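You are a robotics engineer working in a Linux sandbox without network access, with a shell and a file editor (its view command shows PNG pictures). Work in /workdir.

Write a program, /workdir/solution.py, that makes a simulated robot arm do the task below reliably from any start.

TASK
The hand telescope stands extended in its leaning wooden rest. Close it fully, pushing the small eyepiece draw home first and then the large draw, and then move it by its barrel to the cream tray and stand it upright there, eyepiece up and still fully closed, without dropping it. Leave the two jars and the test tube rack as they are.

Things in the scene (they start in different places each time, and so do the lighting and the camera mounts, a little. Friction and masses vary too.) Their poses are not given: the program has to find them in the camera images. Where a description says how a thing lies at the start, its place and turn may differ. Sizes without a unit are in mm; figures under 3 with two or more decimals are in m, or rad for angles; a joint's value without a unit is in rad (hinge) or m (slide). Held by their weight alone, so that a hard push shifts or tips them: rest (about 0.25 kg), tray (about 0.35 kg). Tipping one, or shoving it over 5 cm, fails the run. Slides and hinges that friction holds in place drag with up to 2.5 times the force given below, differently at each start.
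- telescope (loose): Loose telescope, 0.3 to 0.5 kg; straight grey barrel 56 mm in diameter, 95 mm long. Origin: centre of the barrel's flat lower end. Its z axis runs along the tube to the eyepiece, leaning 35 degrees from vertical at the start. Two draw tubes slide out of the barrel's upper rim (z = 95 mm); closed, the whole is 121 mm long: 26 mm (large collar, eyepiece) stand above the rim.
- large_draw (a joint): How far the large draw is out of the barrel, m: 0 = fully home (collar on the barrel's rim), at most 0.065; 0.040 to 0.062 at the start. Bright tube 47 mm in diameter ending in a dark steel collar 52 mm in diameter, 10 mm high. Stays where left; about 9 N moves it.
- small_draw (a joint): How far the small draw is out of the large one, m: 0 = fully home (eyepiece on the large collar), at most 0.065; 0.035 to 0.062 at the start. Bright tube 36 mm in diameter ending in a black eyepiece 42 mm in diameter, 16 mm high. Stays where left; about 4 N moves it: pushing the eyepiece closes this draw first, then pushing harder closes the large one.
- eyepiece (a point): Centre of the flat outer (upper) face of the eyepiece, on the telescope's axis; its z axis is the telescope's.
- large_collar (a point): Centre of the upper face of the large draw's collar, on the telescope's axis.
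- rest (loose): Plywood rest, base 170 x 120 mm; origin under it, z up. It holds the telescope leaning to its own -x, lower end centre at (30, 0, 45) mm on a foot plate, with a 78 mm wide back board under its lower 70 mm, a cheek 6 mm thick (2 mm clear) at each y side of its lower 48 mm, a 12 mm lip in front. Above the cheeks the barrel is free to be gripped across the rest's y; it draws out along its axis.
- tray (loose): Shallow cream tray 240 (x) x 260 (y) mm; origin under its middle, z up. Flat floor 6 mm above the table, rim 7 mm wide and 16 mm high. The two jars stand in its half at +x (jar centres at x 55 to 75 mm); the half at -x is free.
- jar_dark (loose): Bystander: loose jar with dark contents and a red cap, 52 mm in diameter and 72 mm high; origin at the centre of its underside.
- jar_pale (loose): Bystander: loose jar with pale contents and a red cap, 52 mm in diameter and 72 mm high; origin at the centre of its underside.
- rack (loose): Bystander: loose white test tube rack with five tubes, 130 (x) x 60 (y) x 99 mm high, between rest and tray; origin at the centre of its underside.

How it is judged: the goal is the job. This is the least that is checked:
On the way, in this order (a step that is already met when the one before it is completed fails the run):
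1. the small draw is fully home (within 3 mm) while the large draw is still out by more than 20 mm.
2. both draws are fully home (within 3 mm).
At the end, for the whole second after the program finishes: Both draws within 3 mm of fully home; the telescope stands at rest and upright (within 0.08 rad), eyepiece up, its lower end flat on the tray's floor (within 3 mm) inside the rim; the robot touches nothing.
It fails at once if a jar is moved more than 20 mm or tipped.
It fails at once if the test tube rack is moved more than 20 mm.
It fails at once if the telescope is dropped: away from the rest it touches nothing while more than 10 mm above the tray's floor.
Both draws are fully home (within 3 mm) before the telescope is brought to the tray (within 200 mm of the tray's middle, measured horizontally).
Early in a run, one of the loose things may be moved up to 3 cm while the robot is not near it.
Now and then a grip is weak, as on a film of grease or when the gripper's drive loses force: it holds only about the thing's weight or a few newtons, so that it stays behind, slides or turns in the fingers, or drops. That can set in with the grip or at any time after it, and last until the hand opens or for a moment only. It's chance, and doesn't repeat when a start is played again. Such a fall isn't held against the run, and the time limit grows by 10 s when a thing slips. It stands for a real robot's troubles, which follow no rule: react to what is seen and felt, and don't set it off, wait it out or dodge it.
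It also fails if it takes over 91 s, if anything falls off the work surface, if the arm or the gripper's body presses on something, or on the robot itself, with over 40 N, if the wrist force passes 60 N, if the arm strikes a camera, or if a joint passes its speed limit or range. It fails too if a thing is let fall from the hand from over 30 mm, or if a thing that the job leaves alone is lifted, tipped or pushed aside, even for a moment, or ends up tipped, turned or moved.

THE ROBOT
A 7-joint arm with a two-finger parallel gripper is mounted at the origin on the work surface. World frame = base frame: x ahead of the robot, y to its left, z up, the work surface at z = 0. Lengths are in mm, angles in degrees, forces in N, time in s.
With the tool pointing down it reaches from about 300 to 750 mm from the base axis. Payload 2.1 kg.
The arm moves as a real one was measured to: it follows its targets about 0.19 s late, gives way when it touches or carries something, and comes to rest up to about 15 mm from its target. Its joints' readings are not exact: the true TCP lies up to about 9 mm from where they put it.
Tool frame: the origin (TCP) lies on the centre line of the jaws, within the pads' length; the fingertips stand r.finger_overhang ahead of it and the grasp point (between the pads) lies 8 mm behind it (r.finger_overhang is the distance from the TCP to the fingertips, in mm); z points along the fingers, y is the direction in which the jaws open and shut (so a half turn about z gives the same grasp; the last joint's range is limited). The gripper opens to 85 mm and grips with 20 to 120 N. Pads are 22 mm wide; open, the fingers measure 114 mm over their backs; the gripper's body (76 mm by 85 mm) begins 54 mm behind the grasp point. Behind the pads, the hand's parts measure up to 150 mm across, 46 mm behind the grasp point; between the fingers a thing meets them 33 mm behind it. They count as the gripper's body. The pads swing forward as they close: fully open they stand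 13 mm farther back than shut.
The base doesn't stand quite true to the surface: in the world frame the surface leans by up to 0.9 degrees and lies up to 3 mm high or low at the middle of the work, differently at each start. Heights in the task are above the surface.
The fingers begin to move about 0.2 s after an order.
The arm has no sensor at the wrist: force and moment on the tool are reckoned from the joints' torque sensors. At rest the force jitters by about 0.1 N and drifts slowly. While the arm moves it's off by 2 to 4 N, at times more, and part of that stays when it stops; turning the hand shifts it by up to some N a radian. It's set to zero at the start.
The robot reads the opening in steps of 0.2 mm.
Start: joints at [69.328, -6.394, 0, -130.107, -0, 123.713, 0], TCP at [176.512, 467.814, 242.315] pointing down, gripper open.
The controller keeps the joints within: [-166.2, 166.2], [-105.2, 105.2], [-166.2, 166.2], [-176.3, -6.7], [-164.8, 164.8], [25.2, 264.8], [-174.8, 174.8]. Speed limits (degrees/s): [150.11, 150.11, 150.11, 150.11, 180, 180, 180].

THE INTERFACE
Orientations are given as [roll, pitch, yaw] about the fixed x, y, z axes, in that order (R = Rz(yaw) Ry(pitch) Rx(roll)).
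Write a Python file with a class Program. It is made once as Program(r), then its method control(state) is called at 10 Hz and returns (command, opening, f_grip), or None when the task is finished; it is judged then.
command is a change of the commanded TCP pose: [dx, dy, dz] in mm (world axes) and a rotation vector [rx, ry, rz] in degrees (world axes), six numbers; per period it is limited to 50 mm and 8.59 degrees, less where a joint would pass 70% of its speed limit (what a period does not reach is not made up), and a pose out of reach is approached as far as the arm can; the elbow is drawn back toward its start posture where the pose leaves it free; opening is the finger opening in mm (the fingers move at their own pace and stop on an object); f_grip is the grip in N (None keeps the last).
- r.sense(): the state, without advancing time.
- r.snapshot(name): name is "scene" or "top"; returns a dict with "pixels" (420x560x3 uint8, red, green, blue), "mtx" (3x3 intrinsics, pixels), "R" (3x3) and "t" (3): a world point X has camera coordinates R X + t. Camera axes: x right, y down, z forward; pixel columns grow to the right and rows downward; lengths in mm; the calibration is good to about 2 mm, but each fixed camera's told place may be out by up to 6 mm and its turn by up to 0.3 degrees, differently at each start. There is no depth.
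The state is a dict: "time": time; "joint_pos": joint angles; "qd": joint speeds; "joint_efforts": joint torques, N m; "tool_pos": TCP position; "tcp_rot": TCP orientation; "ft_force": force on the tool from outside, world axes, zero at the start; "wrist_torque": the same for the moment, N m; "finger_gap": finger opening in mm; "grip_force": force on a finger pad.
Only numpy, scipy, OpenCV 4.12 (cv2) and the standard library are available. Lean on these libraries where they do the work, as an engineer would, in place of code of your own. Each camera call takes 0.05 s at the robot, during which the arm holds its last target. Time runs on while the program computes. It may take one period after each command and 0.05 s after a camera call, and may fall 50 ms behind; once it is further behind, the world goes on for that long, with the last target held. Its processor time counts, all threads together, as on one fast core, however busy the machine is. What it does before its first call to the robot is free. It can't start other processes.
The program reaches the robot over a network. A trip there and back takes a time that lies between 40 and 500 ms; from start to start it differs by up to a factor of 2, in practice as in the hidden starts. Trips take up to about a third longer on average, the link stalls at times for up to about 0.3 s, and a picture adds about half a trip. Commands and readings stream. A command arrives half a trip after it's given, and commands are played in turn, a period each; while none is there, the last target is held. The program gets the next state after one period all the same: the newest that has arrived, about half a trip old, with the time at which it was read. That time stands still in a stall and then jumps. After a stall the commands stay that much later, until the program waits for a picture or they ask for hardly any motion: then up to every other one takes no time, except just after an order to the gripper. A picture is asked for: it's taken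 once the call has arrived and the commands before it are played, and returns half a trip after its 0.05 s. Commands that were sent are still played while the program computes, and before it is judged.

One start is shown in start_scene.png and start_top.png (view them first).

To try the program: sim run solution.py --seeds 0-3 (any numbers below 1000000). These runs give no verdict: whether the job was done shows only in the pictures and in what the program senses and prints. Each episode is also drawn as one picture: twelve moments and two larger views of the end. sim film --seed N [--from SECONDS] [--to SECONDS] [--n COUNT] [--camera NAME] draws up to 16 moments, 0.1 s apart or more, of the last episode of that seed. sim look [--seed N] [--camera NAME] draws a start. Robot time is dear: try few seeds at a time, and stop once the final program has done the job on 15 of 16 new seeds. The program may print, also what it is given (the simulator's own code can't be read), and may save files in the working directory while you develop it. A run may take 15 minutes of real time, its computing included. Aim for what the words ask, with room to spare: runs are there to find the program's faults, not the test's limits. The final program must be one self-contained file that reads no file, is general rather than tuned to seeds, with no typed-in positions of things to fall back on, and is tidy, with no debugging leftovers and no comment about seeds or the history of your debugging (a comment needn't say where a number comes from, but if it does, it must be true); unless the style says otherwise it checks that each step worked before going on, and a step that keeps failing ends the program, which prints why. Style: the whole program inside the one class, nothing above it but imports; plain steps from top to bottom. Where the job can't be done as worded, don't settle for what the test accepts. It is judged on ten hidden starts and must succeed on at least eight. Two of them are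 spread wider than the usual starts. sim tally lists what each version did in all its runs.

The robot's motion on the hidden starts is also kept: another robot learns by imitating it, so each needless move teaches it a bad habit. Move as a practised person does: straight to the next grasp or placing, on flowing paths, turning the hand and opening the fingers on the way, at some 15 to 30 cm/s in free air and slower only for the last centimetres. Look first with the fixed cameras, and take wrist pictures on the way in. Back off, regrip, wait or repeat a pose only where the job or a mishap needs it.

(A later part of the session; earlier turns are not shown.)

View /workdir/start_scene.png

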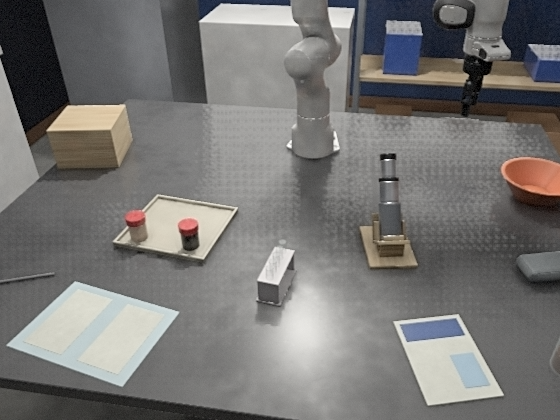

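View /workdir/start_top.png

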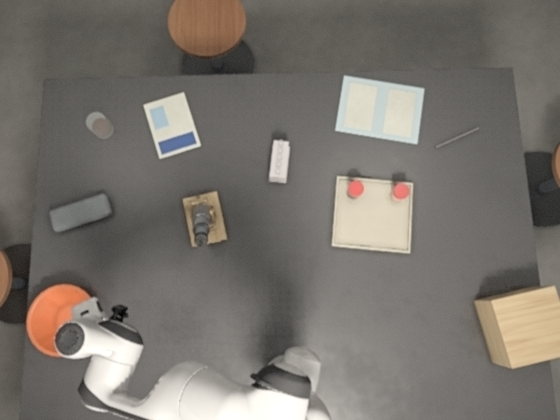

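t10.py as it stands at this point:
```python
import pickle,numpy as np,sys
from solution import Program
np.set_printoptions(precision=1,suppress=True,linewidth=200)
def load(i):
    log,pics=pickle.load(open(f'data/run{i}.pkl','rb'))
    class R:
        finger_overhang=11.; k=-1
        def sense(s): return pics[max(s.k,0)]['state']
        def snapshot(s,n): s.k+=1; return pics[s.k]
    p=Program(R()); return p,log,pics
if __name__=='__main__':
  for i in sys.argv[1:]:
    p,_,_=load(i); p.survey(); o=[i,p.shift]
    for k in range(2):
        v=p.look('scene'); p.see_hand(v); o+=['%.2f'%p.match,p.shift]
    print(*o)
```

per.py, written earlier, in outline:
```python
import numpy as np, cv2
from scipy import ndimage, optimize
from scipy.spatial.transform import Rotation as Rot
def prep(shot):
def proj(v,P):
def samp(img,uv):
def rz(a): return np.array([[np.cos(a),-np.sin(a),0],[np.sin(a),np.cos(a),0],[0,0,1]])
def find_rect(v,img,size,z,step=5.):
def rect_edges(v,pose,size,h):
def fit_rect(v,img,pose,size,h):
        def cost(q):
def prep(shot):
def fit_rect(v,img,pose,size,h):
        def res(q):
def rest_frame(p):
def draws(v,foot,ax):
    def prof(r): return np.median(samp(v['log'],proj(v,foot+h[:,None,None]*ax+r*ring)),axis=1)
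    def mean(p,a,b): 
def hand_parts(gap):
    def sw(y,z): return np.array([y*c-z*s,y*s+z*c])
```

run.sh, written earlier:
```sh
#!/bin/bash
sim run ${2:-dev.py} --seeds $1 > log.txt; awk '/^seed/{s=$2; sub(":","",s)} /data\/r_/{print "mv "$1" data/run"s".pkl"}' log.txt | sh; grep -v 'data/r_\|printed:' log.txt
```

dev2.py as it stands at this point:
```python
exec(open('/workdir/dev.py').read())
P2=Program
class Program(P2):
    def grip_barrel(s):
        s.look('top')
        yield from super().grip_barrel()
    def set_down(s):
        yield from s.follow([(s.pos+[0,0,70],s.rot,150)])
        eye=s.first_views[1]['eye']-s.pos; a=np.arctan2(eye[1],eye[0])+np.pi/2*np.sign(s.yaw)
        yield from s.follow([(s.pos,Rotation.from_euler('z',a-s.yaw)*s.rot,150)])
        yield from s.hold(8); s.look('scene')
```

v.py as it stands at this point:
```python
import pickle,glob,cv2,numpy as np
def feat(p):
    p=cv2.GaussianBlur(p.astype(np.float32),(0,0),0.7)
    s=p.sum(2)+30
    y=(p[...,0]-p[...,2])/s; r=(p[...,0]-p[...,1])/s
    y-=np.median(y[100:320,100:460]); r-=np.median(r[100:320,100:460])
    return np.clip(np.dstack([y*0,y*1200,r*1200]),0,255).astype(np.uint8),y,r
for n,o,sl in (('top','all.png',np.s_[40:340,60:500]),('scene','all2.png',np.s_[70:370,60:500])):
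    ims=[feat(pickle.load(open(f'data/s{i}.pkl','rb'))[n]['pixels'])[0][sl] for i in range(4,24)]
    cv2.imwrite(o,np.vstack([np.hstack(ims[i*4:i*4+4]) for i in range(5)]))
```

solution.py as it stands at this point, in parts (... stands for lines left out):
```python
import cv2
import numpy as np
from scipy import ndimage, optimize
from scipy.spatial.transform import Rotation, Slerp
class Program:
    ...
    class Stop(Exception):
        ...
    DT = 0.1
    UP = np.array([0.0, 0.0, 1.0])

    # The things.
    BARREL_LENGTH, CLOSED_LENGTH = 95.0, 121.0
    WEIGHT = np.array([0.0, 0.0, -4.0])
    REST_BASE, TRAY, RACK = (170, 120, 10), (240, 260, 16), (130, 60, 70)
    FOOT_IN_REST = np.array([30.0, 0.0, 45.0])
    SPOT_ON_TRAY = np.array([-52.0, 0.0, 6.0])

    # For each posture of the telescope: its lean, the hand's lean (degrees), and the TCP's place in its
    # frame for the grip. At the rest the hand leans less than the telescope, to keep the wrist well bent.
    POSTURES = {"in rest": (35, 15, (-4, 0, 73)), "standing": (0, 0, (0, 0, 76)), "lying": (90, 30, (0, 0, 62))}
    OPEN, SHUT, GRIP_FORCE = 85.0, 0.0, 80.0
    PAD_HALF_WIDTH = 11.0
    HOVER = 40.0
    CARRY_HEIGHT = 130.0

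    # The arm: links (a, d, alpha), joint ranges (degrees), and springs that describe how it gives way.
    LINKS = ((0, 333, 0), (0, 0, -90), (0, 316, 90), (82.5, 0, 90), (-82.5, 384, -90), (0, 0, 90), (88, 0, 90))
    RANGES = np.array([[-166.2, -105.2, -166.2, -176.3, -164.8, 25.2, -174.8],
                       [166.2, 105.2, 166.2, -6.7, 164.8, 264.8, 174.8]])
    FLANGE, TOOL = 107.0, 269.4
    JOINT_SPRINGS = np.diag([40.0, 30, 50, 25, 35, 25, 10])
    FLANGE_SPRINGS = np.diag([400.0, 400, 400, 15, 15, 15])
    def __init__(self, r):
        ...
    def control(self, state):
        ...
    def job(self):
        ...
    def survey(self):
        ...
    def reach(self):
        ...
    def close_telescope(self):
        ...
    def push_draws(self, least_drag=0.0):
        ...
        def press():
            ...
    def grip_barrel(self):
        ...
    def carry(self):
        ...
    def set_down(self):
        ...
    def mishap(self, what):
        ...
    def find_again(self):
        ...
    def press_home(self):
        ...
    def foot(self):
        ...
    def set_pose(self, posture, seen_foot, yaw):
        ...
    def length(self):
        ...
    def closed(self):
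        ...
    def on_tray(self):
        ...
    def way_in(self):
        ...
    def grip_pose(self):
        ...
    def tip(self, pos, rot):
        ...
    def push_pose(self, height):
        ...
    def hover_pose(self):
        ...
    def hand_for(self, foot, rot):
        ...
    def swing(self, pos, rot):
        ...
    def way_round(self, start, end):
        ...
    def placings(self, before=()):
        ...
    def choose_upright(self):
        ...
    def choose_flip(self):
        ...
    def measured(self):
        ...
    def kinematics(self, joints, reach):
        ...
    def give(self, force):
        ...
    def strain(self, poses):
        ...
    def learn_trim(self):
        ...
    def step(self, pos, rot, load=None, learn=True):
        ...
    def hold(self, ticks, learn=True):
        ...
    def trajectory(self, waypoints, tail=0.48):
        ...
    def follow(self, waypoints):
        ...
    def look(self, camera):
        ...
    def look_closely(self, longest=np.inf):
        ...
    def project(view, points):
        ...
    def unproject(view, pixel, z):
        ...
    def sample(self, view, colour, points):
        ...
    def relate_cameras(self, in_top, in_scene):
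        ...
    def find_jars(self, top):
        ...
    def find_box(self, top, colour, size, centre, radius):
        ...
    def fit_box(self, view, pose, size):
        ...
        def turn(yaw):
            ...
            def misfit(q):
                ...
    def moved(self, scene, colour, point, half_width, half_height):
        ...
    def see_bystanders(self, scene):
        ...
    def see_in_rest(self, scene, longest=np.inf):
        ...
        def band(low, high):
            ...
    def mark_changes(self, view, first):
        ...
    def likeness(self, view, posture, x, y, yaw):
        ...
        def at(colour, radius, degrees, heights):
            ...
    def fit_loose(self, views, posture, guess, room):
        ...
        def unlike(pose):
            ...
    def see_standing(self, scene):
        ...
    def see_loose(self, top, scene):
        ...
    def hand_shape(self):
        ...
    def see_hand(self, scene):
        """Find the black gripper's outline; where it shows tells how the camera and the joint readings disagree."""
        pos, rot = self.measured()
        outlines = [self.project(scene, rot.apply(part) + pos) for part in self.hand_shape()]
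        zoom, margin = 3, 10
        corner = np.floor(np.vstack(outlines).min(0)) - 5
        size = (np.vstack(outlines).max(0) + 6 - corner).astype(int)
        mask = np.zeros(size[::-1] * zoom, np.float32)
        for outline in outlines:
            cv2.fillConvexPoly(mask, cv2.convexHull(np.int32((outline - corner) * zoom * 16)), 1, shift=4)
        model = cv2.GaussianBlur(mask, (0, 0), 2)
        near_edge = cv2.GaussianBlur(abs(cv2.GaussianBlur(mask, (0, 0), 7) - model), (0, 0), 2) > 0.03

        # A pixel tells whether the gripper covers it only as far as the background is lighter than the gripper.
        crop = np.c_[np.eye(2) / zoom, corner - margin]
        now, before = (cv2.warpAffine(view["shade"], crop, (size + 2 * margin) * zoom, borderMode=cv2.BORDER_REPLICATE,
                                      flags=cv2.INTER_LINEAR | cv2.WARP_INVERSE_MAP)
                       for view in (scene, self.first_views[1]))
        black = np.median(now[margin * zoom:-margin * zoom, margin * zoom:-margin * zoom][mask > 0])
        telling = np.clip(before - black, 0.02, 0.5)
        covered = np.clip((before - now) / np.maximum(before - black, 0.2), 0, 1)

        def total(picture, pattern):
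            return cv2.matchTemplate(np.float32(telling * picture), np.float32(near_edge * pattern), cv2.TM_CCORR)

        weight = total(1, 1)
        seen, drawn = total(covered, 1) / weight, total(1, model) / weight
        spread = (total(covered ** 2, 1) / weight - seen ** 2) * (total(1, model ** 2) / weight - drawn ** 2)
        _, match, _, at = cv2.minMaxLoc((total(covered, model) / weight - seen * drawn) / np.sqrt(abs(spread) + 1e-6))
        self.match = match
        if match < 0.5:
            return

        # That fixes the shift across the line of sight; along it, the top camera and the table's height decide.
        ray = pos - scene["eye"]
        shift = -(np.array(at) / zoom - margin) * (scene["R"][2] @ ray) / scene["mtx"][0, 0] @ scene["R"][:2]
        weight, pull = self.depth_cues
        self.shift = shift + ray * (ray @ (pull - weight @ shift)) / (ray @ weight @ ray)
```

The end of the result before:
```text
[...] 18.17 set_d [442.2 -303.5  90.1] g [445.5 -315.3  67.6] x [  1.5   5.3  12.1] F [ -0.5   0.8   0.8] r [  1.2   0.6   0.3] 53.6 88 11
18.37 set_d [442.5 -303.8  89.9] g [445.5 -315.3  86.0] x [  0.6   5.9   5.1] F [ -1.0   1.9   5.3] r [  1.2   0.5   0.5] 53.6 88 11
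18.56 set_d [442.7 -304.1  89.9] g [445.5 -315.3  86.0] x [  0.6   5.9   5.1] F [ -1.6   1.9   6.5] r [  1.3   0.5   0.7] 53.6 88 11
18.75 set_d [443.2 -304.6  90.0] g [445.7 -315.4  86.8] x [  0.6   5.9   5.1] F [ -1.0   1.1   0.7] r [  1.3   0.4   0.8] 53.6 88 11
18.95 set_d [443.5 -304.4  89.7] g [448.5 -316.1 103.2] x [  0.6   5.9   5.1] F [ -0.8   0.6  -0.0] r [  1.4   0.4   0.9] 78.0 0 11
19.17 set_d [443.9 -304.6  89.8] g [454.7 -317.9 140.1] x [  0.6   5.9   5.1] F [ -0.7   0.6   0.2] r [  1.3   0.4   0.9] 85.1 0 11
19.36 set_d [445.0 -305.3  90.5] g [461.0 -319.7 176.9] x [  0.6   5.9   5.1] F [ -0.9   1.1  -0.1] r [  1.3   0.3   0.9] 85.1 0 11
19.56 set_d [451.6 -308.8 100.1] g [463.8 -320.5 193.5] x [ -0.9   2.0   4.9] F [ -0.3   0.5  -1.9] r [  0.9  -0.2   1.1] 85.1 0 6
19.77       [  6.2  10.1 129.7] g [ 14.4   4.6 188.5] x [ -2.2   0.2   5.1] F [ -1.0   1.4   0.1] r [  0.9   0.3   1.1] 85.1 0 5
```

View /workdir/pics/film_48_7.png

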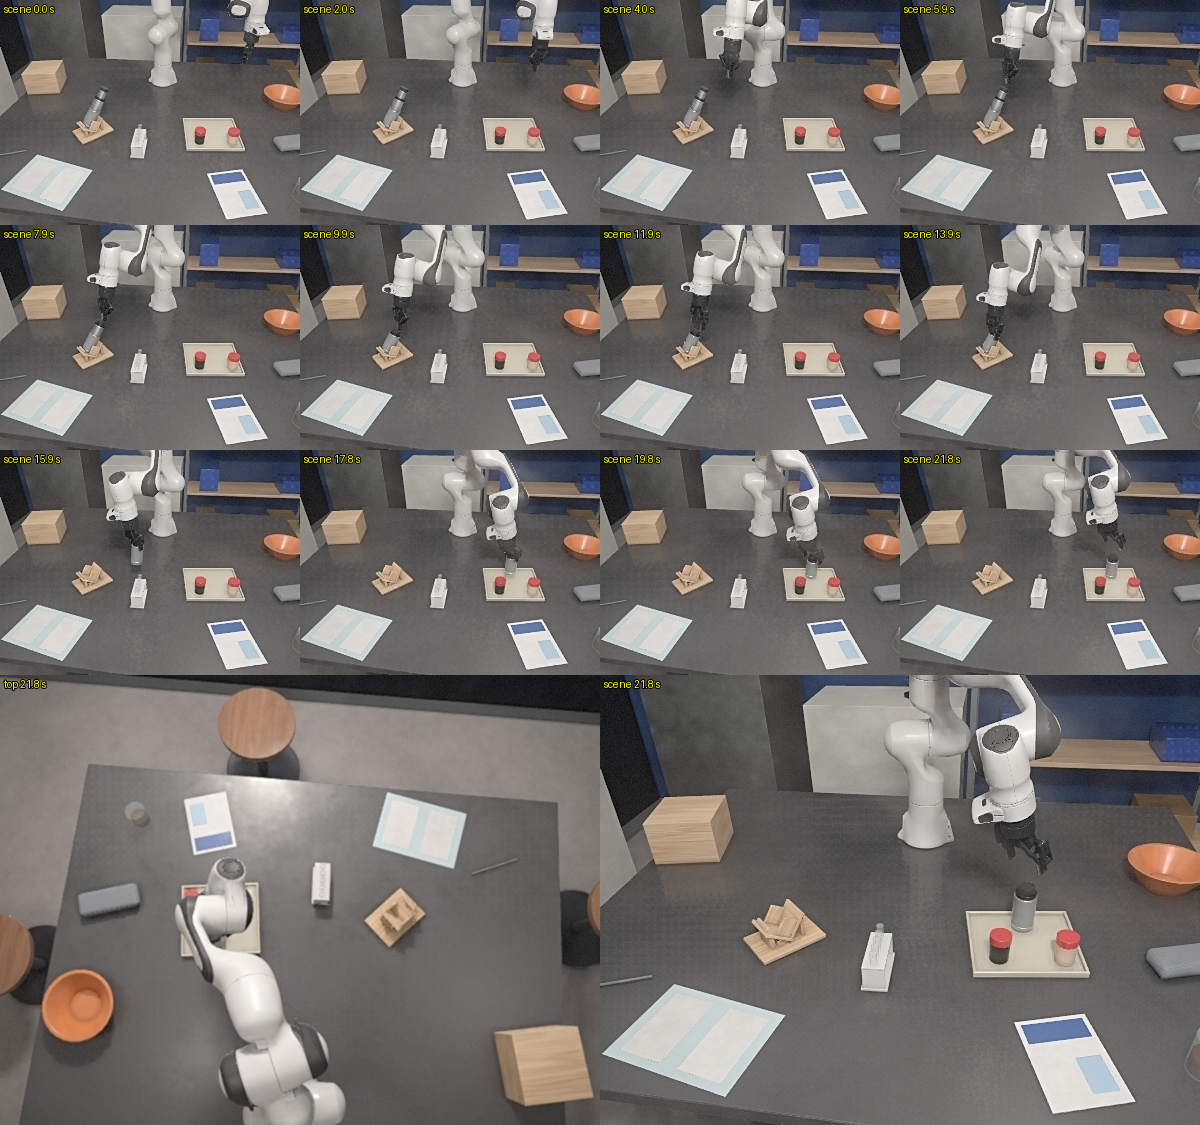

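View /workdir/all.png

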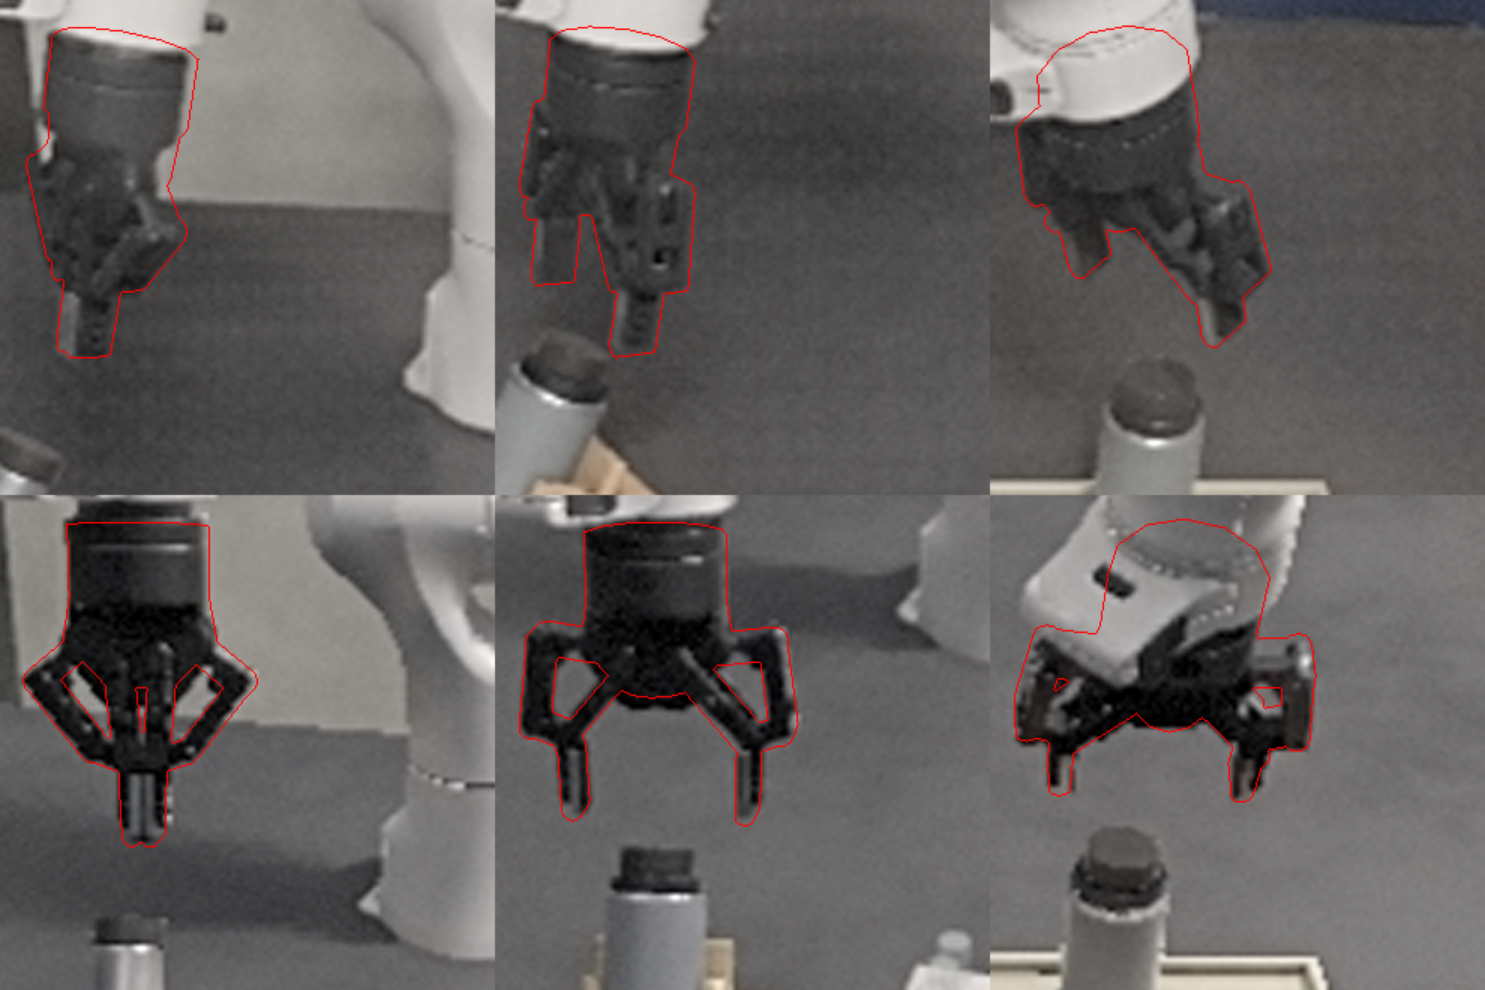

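```bash
cd /workdir; cat > t13.py <<'E'
from t10 import *
import cv2
from per import find_hand,prep
def variant(self,scene):
        pos, rot = self.measured()
        outlines = [self.project(scene, rot.apply(part) + pos) for part in self.hand_shape()]
        zoom, margin = 3, 10
        corner = np.floor(np.vstack(outlines).min(0)) - 5
        size = (np.vstack(outlines).max(0) + 6 - corner).astype(int)
        mask = np.zeros(size[::-1] * zoom, np.float32)
        for outline in outlines:
            cv2.fillConvexPoly(mask, cv2.convexHull(np.int32((outline - corner) * zoom * 16)), 1, shift=4)
        crop = np.c_[np.eye(2) / zoom, corner - margin]
        now, before = (cv2.warpAffine(view["shade"], crop, (size + 2 * margin) * zoom, borderMode=cv2.BORDER_REPLICATE,
                                      flags=cv2.INTER_LINEAR | cv2.WARP_INVERSE_MAP)
                       for view in (scene, self.first_views[1]))
        black = np.median(now[margin * zoom:-margin * zoom, margin * zoom:-margin * zoom][mask > 0])
        hp=lambda a:cv2.GaussianBlur(a,(0,0),1.5)-cv2.GaussianBlur(a,(0,0),7)
        telling=np.clip((before-black)/0.3,0.05,1)
        covered=np.clip((before-now)/np.maximum(before-black,0.3),0,1)
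        pat=hp(mask); cv=hp(np.float32(covered))
        near=np.float32(cv2.GaussianBlur(abs(pat),(0,0),2)>.03)
        T=lambda a,b:cv2.matchTemplate(np.float32(telling*a),np.float32(b),cv2.TM_CCORR)
        sc=T(cv,pat)/np.sqrt(T(cv**2,near)*T(1,pat**2))
        _,m,_,at=cv2.minMaxLoc(sc); s2=sc.copy(); cv2.circle(s2,at,8,-1,-1)
        return '%.2f/%.2f'%(m,s2.max()),(np.array(at)/zoom-margin)*(scene['R'][2]@(pos-scene['eye']))/502
for i in range(11):
    p,log,pics=load(i); p.survey(); o=[i]
    for k in (2,3):
        v=p.look('scene'); p.see_hand(v); o+=['| %.2f'%p.match,-v['R'][:2]@p.shift,*variant(p,v),find_hand(prep(pics[k]),pics[k]['state'])[1]]
    print(*o)
ims=[]
for i in (7,8,9,10):
    p,log,pics=load(i); p.survey(); p.look_closely();p.look_closely(133); v=p.look('scene'); sp=p.spot; p.see_standing(v)
    tr=p.fit_box(v,np.r_[p.first_tray[:2],p.tray_yaw],p.TRAY)
    from scipy.spatial.transform import Rotation as R
    print(i,R.from_euler('z',-tr[2]).apply(p.seen_foot-np.r_[tr[:2],0]))
    c=p.project(v,p.seen_foot).astype(int)-[45,60]; im=cv2.resize(v['pixels'][c[1]:c[1]+100,c[0]:c[0]+90],None,fx=5,fy=5,interpolation=cv2.INTER_CUBIC)
    a=np.arange(16)*np.pi/8
    for r,h in((28,0),(28,95),(21,121)):
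        for u in (p.project(v,p.seen_foot+np.c_[r*np.cos(a),r*np.sin(a),a*0+h])-c+.5)*5-.5: cv2.circle(im,tuple(np.round(u).astype(int)),1,(255,0,0),-1)
    ims.append(im)
cv2.imwrite('all.png',np.hstack(ims)[:,:,::-1])
E
python3 t13.py
```

View /workdir/all.png

```text
0 | 0.78 [ 11.5 -13. ] 0.54/0.29 [  6.8 -12.9] [  6.1 -12.2] | 0.73 [ 10.1 -10.2] 0.38/0.31 [  7.  -13.2] [  5.4 -10.1]
1 | 0.79 [6.1 7.5] 0.59/0.42 [5.3 7.9] [5.3 7. ] | 0.84 [6.4 8.2] 0.63/0.42 [5.3 7.9] [6.1 7.9]
2 | 0.80 [ 6.  -0.8] 0.57/0.32 [ 6.  -0.9] [-13.7  -1.7] | 0.76 [6.5 2.4] 0.44/0.31 [7.9 0.9] [6.1 1.8]
3 | 0.75 [2.6 3.7] 0.53/0.36 [1.8 2.8] [-3.7  4.6] | 0.73 [2.7 7. ] 0.50/0.36 [1.8 5.5] [2.8 6.5]
4 | 0.83 [ 4.3 -6.5] 0.61/0.46 [ 2.4 -6.4] [ 1.6 -3.2] | 0.83 [ 4.9 -5.4] 0.59/0.46 [ 3.2 -5.6] [ 3.2 -4. ]
5 | 0.80 [-0.8 -5.3] 0.58/0.30 [-0.9 -5.4] [ 0.9 -4.5] | 0.77 [-0.8 -0.8] 0.37/0.32 [ 0.9 -2.7] [ 1.8 -1.8]
6 | 0.90 [ 0.9 -4.7] 0.70/0.56 [ 0.8 -6.2] [ 0.8 -5.4] | 0.72 [-0.2  4.6] 0.47/0.33 [0.8 6.2] [0.  6.2]
7 | 0.53 [ 7.1 -3.5] 0.34/0.29 [ 7.4 -2.5] [12.4 -8.3] | 0.51 [7.4 4. ] 0.30/0.25 [ 9.2 -3.4] [10.1 -2.5]
8 | 0.85 [2.4 4.7] 0.62/0.34 [3.4 4.2] [4.2 3.3] | 0.76 [2.8 8.3] 0.46/0.31 [3.3 6.7] [4.2 9.2]
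9 | 0.76 [ 6.6 -0.3] 0.59/0.39 [7.5 2.5] [8.3 1.7] | 0.80 [8.3 2.4] 0.60/0.36 [9.1 1.7] [9.1 2.5]
10 | 0.82 [8.  2.2] 0.58/0.41 [7.8 0.8] [ 7.8 -0.8] | 0.84 [8.7 3.1] 0.54/0.41 [8.6 2.4] [8.6 3.1]
7 [-74.7  11.1   3. ]
8 [-60.5  16.8   3. ]
9 [-71.1   0.7   3. ]
10 [-62.2  20.1   3. ]
```

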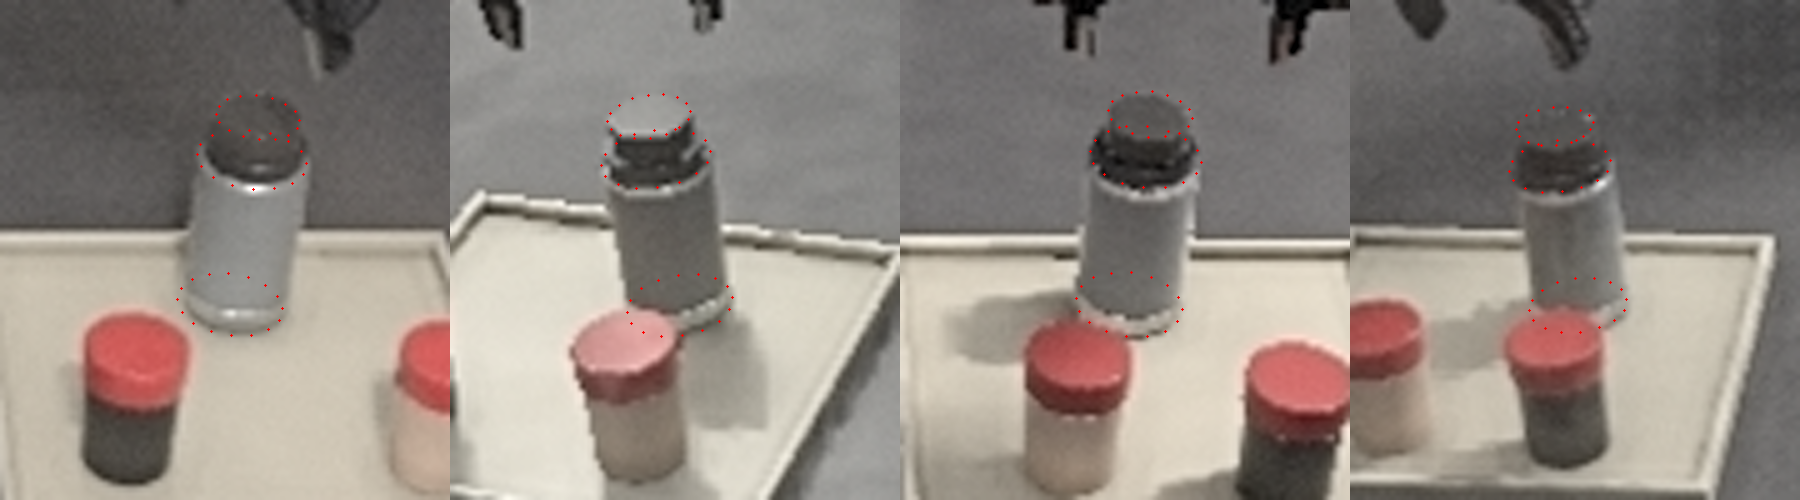

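```bash
cd /workdir; python3 - <<'E'
s=open('solution.py').read()
def sub(a,b,c=1):
    global s
    assert a in s,a
    s=s.replace(a,b)
def cut(a,b,new):
    global s
    i=s.index(a); j=s.index(b,i) if b else len(s); s=s[:i]+new+s[j:]
cut("        model = cv2.GaussianBlur(mask","\n        # A pixel tells","")
cut("        telling = np.clip(before","        self.match","""        telling = np.clip((before - black) / 0.3, 0.05, 1)
        covered = np.clip((before - now) / np.maximum(before - black, 0.3), 0, 1)

        def total(picture, pattern):
            return cv2.matchTemplate(np.float32(telling * picture), np.float32(pattern), cv2.TM_CCORR)

        seen, drawn = (cv2.GaussianBlur(m, (0, 0), 1.5) - cv2.GaussianBlur(m, (0, 0), 7) for m in (covered, mask))
        near_edge = cv2.GaussianBlur(abs(drawn), (0, 0), 2) > 0.03
        spread = total(seen ** 2, near_edge) * total(1, drawn ** 2)
        _, match, _, at = cv2.minMaxLoc(total(seen, drawn) / np.sqrt(abs(spread) + 1e-6))
""")
sub("if match < 0.5:\n            return\n\n        # That","if match < 0.22:\n            return\n\n        # That")
sub("[-52.0, 0.0, 6.0]","[-42.0, 0.0, 6.0]")
sub("(-4, 0, 73)","(-4, 0, 71)")
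open('solution.py','w').write(s)
E
cat > dev3.py <<'E'
exec(open('/workdir/dev.py').read())
P2=Program
class Program(P2):
    dropped=False
    def carry(s):
        if s.dropped: return (yield from super().carry())
        s.dropped=True; g=super().carry()
        at=[0,6,14,22,28,33][int(np.random.default_rng().integers(6))]
        try: at=eval(open('/workdir/drop.txt').read()).get(round(s.first_rest[0]/4),at)
        except Exception as e: print(e)
        print('  drop at tick',at,round(s.first_rest[0]/4))
        k=0
        while True:
            try: c=next(g)
            except StopIteration as e: return e.value
            yield c[0],(62 if at<=k<at+4 else c[1]),c[2]
            k+=1
E
python3 - <<'E'
import pickle,numpy as np
from solution import Program
o={}
for i,at in zip((11,12,13,14),(0,14,22,28)):
    d=pickle.load(open(f'data/s{i}.pkl','rb'))
    class R:
        finger_overhang=11.
        def sense(s): return d['state']
        def snapshot(s,n): return d[n]
    p=Program(R()); p.survey(); k=round(p.first_rest[0]/4); o[k]=at
open('drop.txt','w').write(str(o))
E
./run.sh 11-14 dev3.py
```

```text
seed 11: ran (19.83 s, 0.23 s of it while the program computed)
  peaks (forces smoothed over 0.04 s; joint_speed as a share of its limit): {'wrist_N': 21.55, 'joint_speed': 0.28}
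      0.5 rest [571.2 148.2  45. ] yaw -50.2 L 55.0 S 46.5 c 1.60
      4.1 hand 0.48 [-4.5  2.6 -0.8] -> [ 1.9  1.6 -7. ]
      4.1 rest [571.6 147.9  45. ] yaw -50.2 L 54.5 S 47.0 c 1.81
      9.9 hand 0.39 [ 1.9  1.6 -7. ] -> [ 1.   2.1 -5. ]
      9.9 rest [571.3 148.3  45. ] yaw -50.5 L 2.5 S 0.0 c 1.12
      drop at tick 0 138
      turn 0 flip False
      standing 2.27 [-13.4  16.2  -1. ]
    The telescope stands closed on the tray.
     reach@0.0 push_draws@3.7 grip_barrel@9.6 carry@12.1 set_down@15.3 @18.0
    carry grip min 0 gap 53.4..62.1 astray 12
seed 12: ran (46.59 s, 0.89 s of it while the program computed)
  peaks (forces smoothed over 0.04 s; joint_speed as a share of its limit): {'wrist_N': 34.03, 'joint_speed': 0.49}
      0.6 rest [ 677.3 -206.7   45. ] yaw -0.9 L 60.5 S 58.5 c 1.27
      5.3 hand 0.58 [2.9 2.1 0.7] -> [ 0.2 -7.2  5.8]
      5.3 rest [ 677.3 -206.5   45. ] yaw -0.9 L 60.5 S 59.0 c 1.27
      11.6 hand 0.64 [ 0.2 -7.2  5.8] -> [-2.9 -8.2  7. ]
      11.6 rest [ 678.9 -206.9   45. ] yaw -0.5 L 0.0 S 0.0 c 1.05
      drop at tick 14 162
      turn 0 flip False
    16.2 s: the telescope slipped out of the fingers
      17.8 rest [ 683.  -210.1   45. ] yaw 0.8 L 15.0 S 24.0 c 0.03
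      loose [('1.35', array([ 613.7, -229.1,    0.4]), 'lying'), ('1.01', array([ 595.9, -236.8,    0. ]), 'standing'), ('1.52', array([501.4, -47.8,  -1.3]), 'lying'), ('0.76', array([496.2,  14.3,   0. ]), 'standing'), ('1.07', array([ 637.8, -178.6,   -1.3]), 'lying'), ('0.92', array([ 650.5, -226.3,    0. ]), 'standing')] lying [ 513.5 -101.4   29.2] yaw -75 [-9.4  3.2 -1.8]
      25.6 hand 0.34 [-9.4  3.2 -1.8] -> [-10.2  -6.   -0.2]
      turn -30 flip False
      standing 1.52 [17.3  9.9 -1.7]
      39.1 hand 0.48 [-17.3  -9.9   1.7] -> [-10.1  -6.4  -2.6]
      standing 1.89 [15.9 10.2 -1.7]
    The telescope stands closed on the tray.
     reach@0.0 push_draws@4.9 grip_barrel@11.1 carry@13.8 find_again@16.2 reach@20.4 grip_barrel@25.1 carry@27.8 set_down@31.4 press_home@35.2 push_draws@38.6 press_home@43.9 @44.7
    carry grip min 0 gap 45.1..62.1 astray 10
seed 13: ran (33.74 s, 0.83 s of it while the program computed)
  peaks (forces smoothed over 0.04 s; joint_speed as a share of its limit): {'wrist_N': 36.42, 'joint_speed': 0.4}
      0.8 rest [ 608.4 -110.7   45. ] yaw -20.3 L 61.5 S 49.5 c 1.49
      4.8 hand 0.53 [7.7 0.6 1.6] -> [10.6 -5.6  0.9]
      4.8 rest [ 608.5 -110.8   45. ] yaw -20.3 L 61.5 S 49.5 c 1.53
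      11.3 hand 0.54 [10.6 -5.6  0.9] -> [ 5.9 -5.3  4.2]
      11.3 rest [ 609.5 -111.1   45. ] yaw -20.6 L 0.0 S 0.0 c 1.15
      drop at tick 22 145
      turn 0 flip False
    17.2 s: the telescope slipped out of the fingers
      19.3 rest [ 610.8 -110.1   45. ] yaw -20.6 L 3.5 S 19.5 c 0.02
      loose [('0.94', array([466.2, 176.4,   1.4]), 'lying'), ('1.64', array([468.7, 198.4,   0. ]), 'standing'), ('0.93', array([ 535.4, -119.5,   -0. ]), 'lying'), ('1.00', array([549.9, -90.1,   0. ]), 'standing'), ('0.68', array([ 562.3, -148.5,   -1.6]), 'lying'), ('0.51', array([ 546. , -210.5,    0. ]), 'standing')] standing [467.  197.6   4.6] yaw 23 [ 8.3 -0.6  1.6]
      26.2 hand 0.51 [ 8.3 -0.6  1.6] -> [10.4 -5.5  0.3]
      standing 0.24 [-44.8 -75.5  -3.6]
    Stopped: the telescope no longer stands on the tray
     reach@0.0 push_draws@4.3 grip_barrel@10.7 carry@13.8 set_down@16.8 find_again@17.2 press_home@21.5 push_draws@25.6 press_home@30.9 @31.7
    carry grip min 0 gap 53.8..62.1 astray 10
seed 14: ran (69.51 s, 2.49 s of it while the program computed)
  peaks (forces smoothed over 0.04 s; joint_speed as a share of its limit): {'wrist_N': 20.21, 'joint_speed': 0.32}
      0.7 rest [ 541.4 -326.5   45. ] yaw 27.8 L 51.0 S 45.0 c 1.04
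      6.0 hand 0.51 [1.3 0.9 0.3] -> [-2.5 -8.5  7.9]
      6.0 rest [ 541.  -326.5   45. ] yaw 27.7 L 51.0 S 45.0 c 1.07
      12.0 hand 0.47 [-2.5 -8.5  7.9] -> [ 0.3 -7.   3.5]
      12.0 rest [ 541.8 -327.2   45. ] yaw 27.7 L 0.5 S 0.0 c 0.72
      drop at tick 28 129
      turn 0 flip False
    18.1 s: the telescope slipped out of the fingers
      19.9 rest [ 541.7 -330.1   45. ] yaw 28.1 L 21.0 S 32.5 c 0.02
      loose [('1.07', array([ 487.2, -392.3,    0.4]), 'lying'), ('0.97', array([ 490.7, -356.4,    0. ]), 'standing'), ('0.88', array([ 439.5, -347.6,   -0.9]), 'lying'), ('0.70', array([ 460. , -374.7,    0. ]), 'standing'), ('0.62', array([ 353.9, -324. ,   -3.1]), 'lying'), ('0.45', array([ 378.7, -341.6,    0. ]), 'standing')] lying [ 542.6 -364.1   32.4] yaw 25 [ 6.9 -1.3  1.4]
      28.8 hand 0.25 [ 6.9 -1.3  1.4] -> [-0.5 -9.5  9.4]
    30.0 s: the fingers met something on their way down
      31.8 rest [ 546.9 -332.5   45. ] yaw 29.6 L 21.0 S 24.5 c 0.03
      loose [('1.05', array([ 452. , -348.5,   -1.2]), 'lying'), ('1.04', array([ 491.8, -353.6,    0. ]), 'standing'), ('1.05', array([ 451.9, -348.3,   -1.2]), 'lying'), ('0.97', array([ 480.6, -360.1,    0. ]), 'standing'), ('1.00', array([ 463.7, -339.6,   -1.5]), 'lying'), ('0.91', array([ 542.7, -340.1,    0. ]), 'standing')] lying [ 477.7 -412.1   29.9] yaw -66 [-5.4  9.1 -1.1]
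      42.7 hand 0.45 [-5.4  9.1 -1.1] -> [-2.6 -7.8  0.8]
    44.0 s: the fingers met something on their way down
      45.9 rest [ 567.7 -346.4   45. ] yaw 31.8 L 49.5 S 6.5 c 0.02
      loose [('1.15', array([ 476.7, -370. ,   -1.2]), 'lying'), ('0.98', array([ 484.3, -367.1,    0. ]), 'standing'), ('1.16', array([ 474.5, -370.9,   -1.2]), 'lying'), ('0.98', array([ 484.4, -367.2,    0. ]), 'standing'), ('0.98', array([ 590.6, -370.2,   -2.4]), 'lying'), ('1.11', array([ 617.6, -361.9,    0. ]), 'standing')] lying [ 501.2 -427.2   30.9] yaw -65 [ 0.  13.5 -0.1]
      56.8 hand 0.41 [ 0.  13.5 -0.1] -> [ 1.7 -5.6  3.6]
    60.3 s: the fingers did not get down to the barrel
      62.1 rest [ 557.8 -354.4   45. ] yaw 28.9 L 21.0 S 10.0 c 0.03
      loose [('1.10', array([ 473.1, -365.9,   -1.4]), 'lying'), ('0.97', array([ 474.5, -371.2,    0. ]), 'standing'), ('1.19', array([ 505.6, -418.6,    0.4]), 'lying'), ('0.97', array([ 474.8, -371.3,    0. ]), 'standing'), ('0.99', array([ 524.8, -379.2,   -0.7]), 'lying'), ('1.04', array([ 603.9, -371.7,    0. ]), 'standing')] lying [ 562.8 -398.3   30.5] yaw 21 [-2.2  2.3 -0.5]
    Stopped: the telescope was not standing on the tray after four tries
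     reach@0.0 push_draws@5.6 grip_barrel@11.6 carry@14.2 find_again@18.1 reach@21.9 grip_barrel@28.3 find_again@30.0 reach@36.4 grip_barrel@42.3 find_again@44.0 reach@50.3 grip_barrel@57.4 find_again@60.3 @66.7
    carry grip min 0 gap 41.4..62.1 astray 28
seed 11 drawn, picture: /workdir/pics/film_52_11.png
seed 12 drawn, picture: /workdir/pics/film_52_12.png
seed 13 drawn, picture: /workdir/pics/film_52_13.png
seed 14 drawn, picture: /workdir/pics/film_52_14.png
4 run
```

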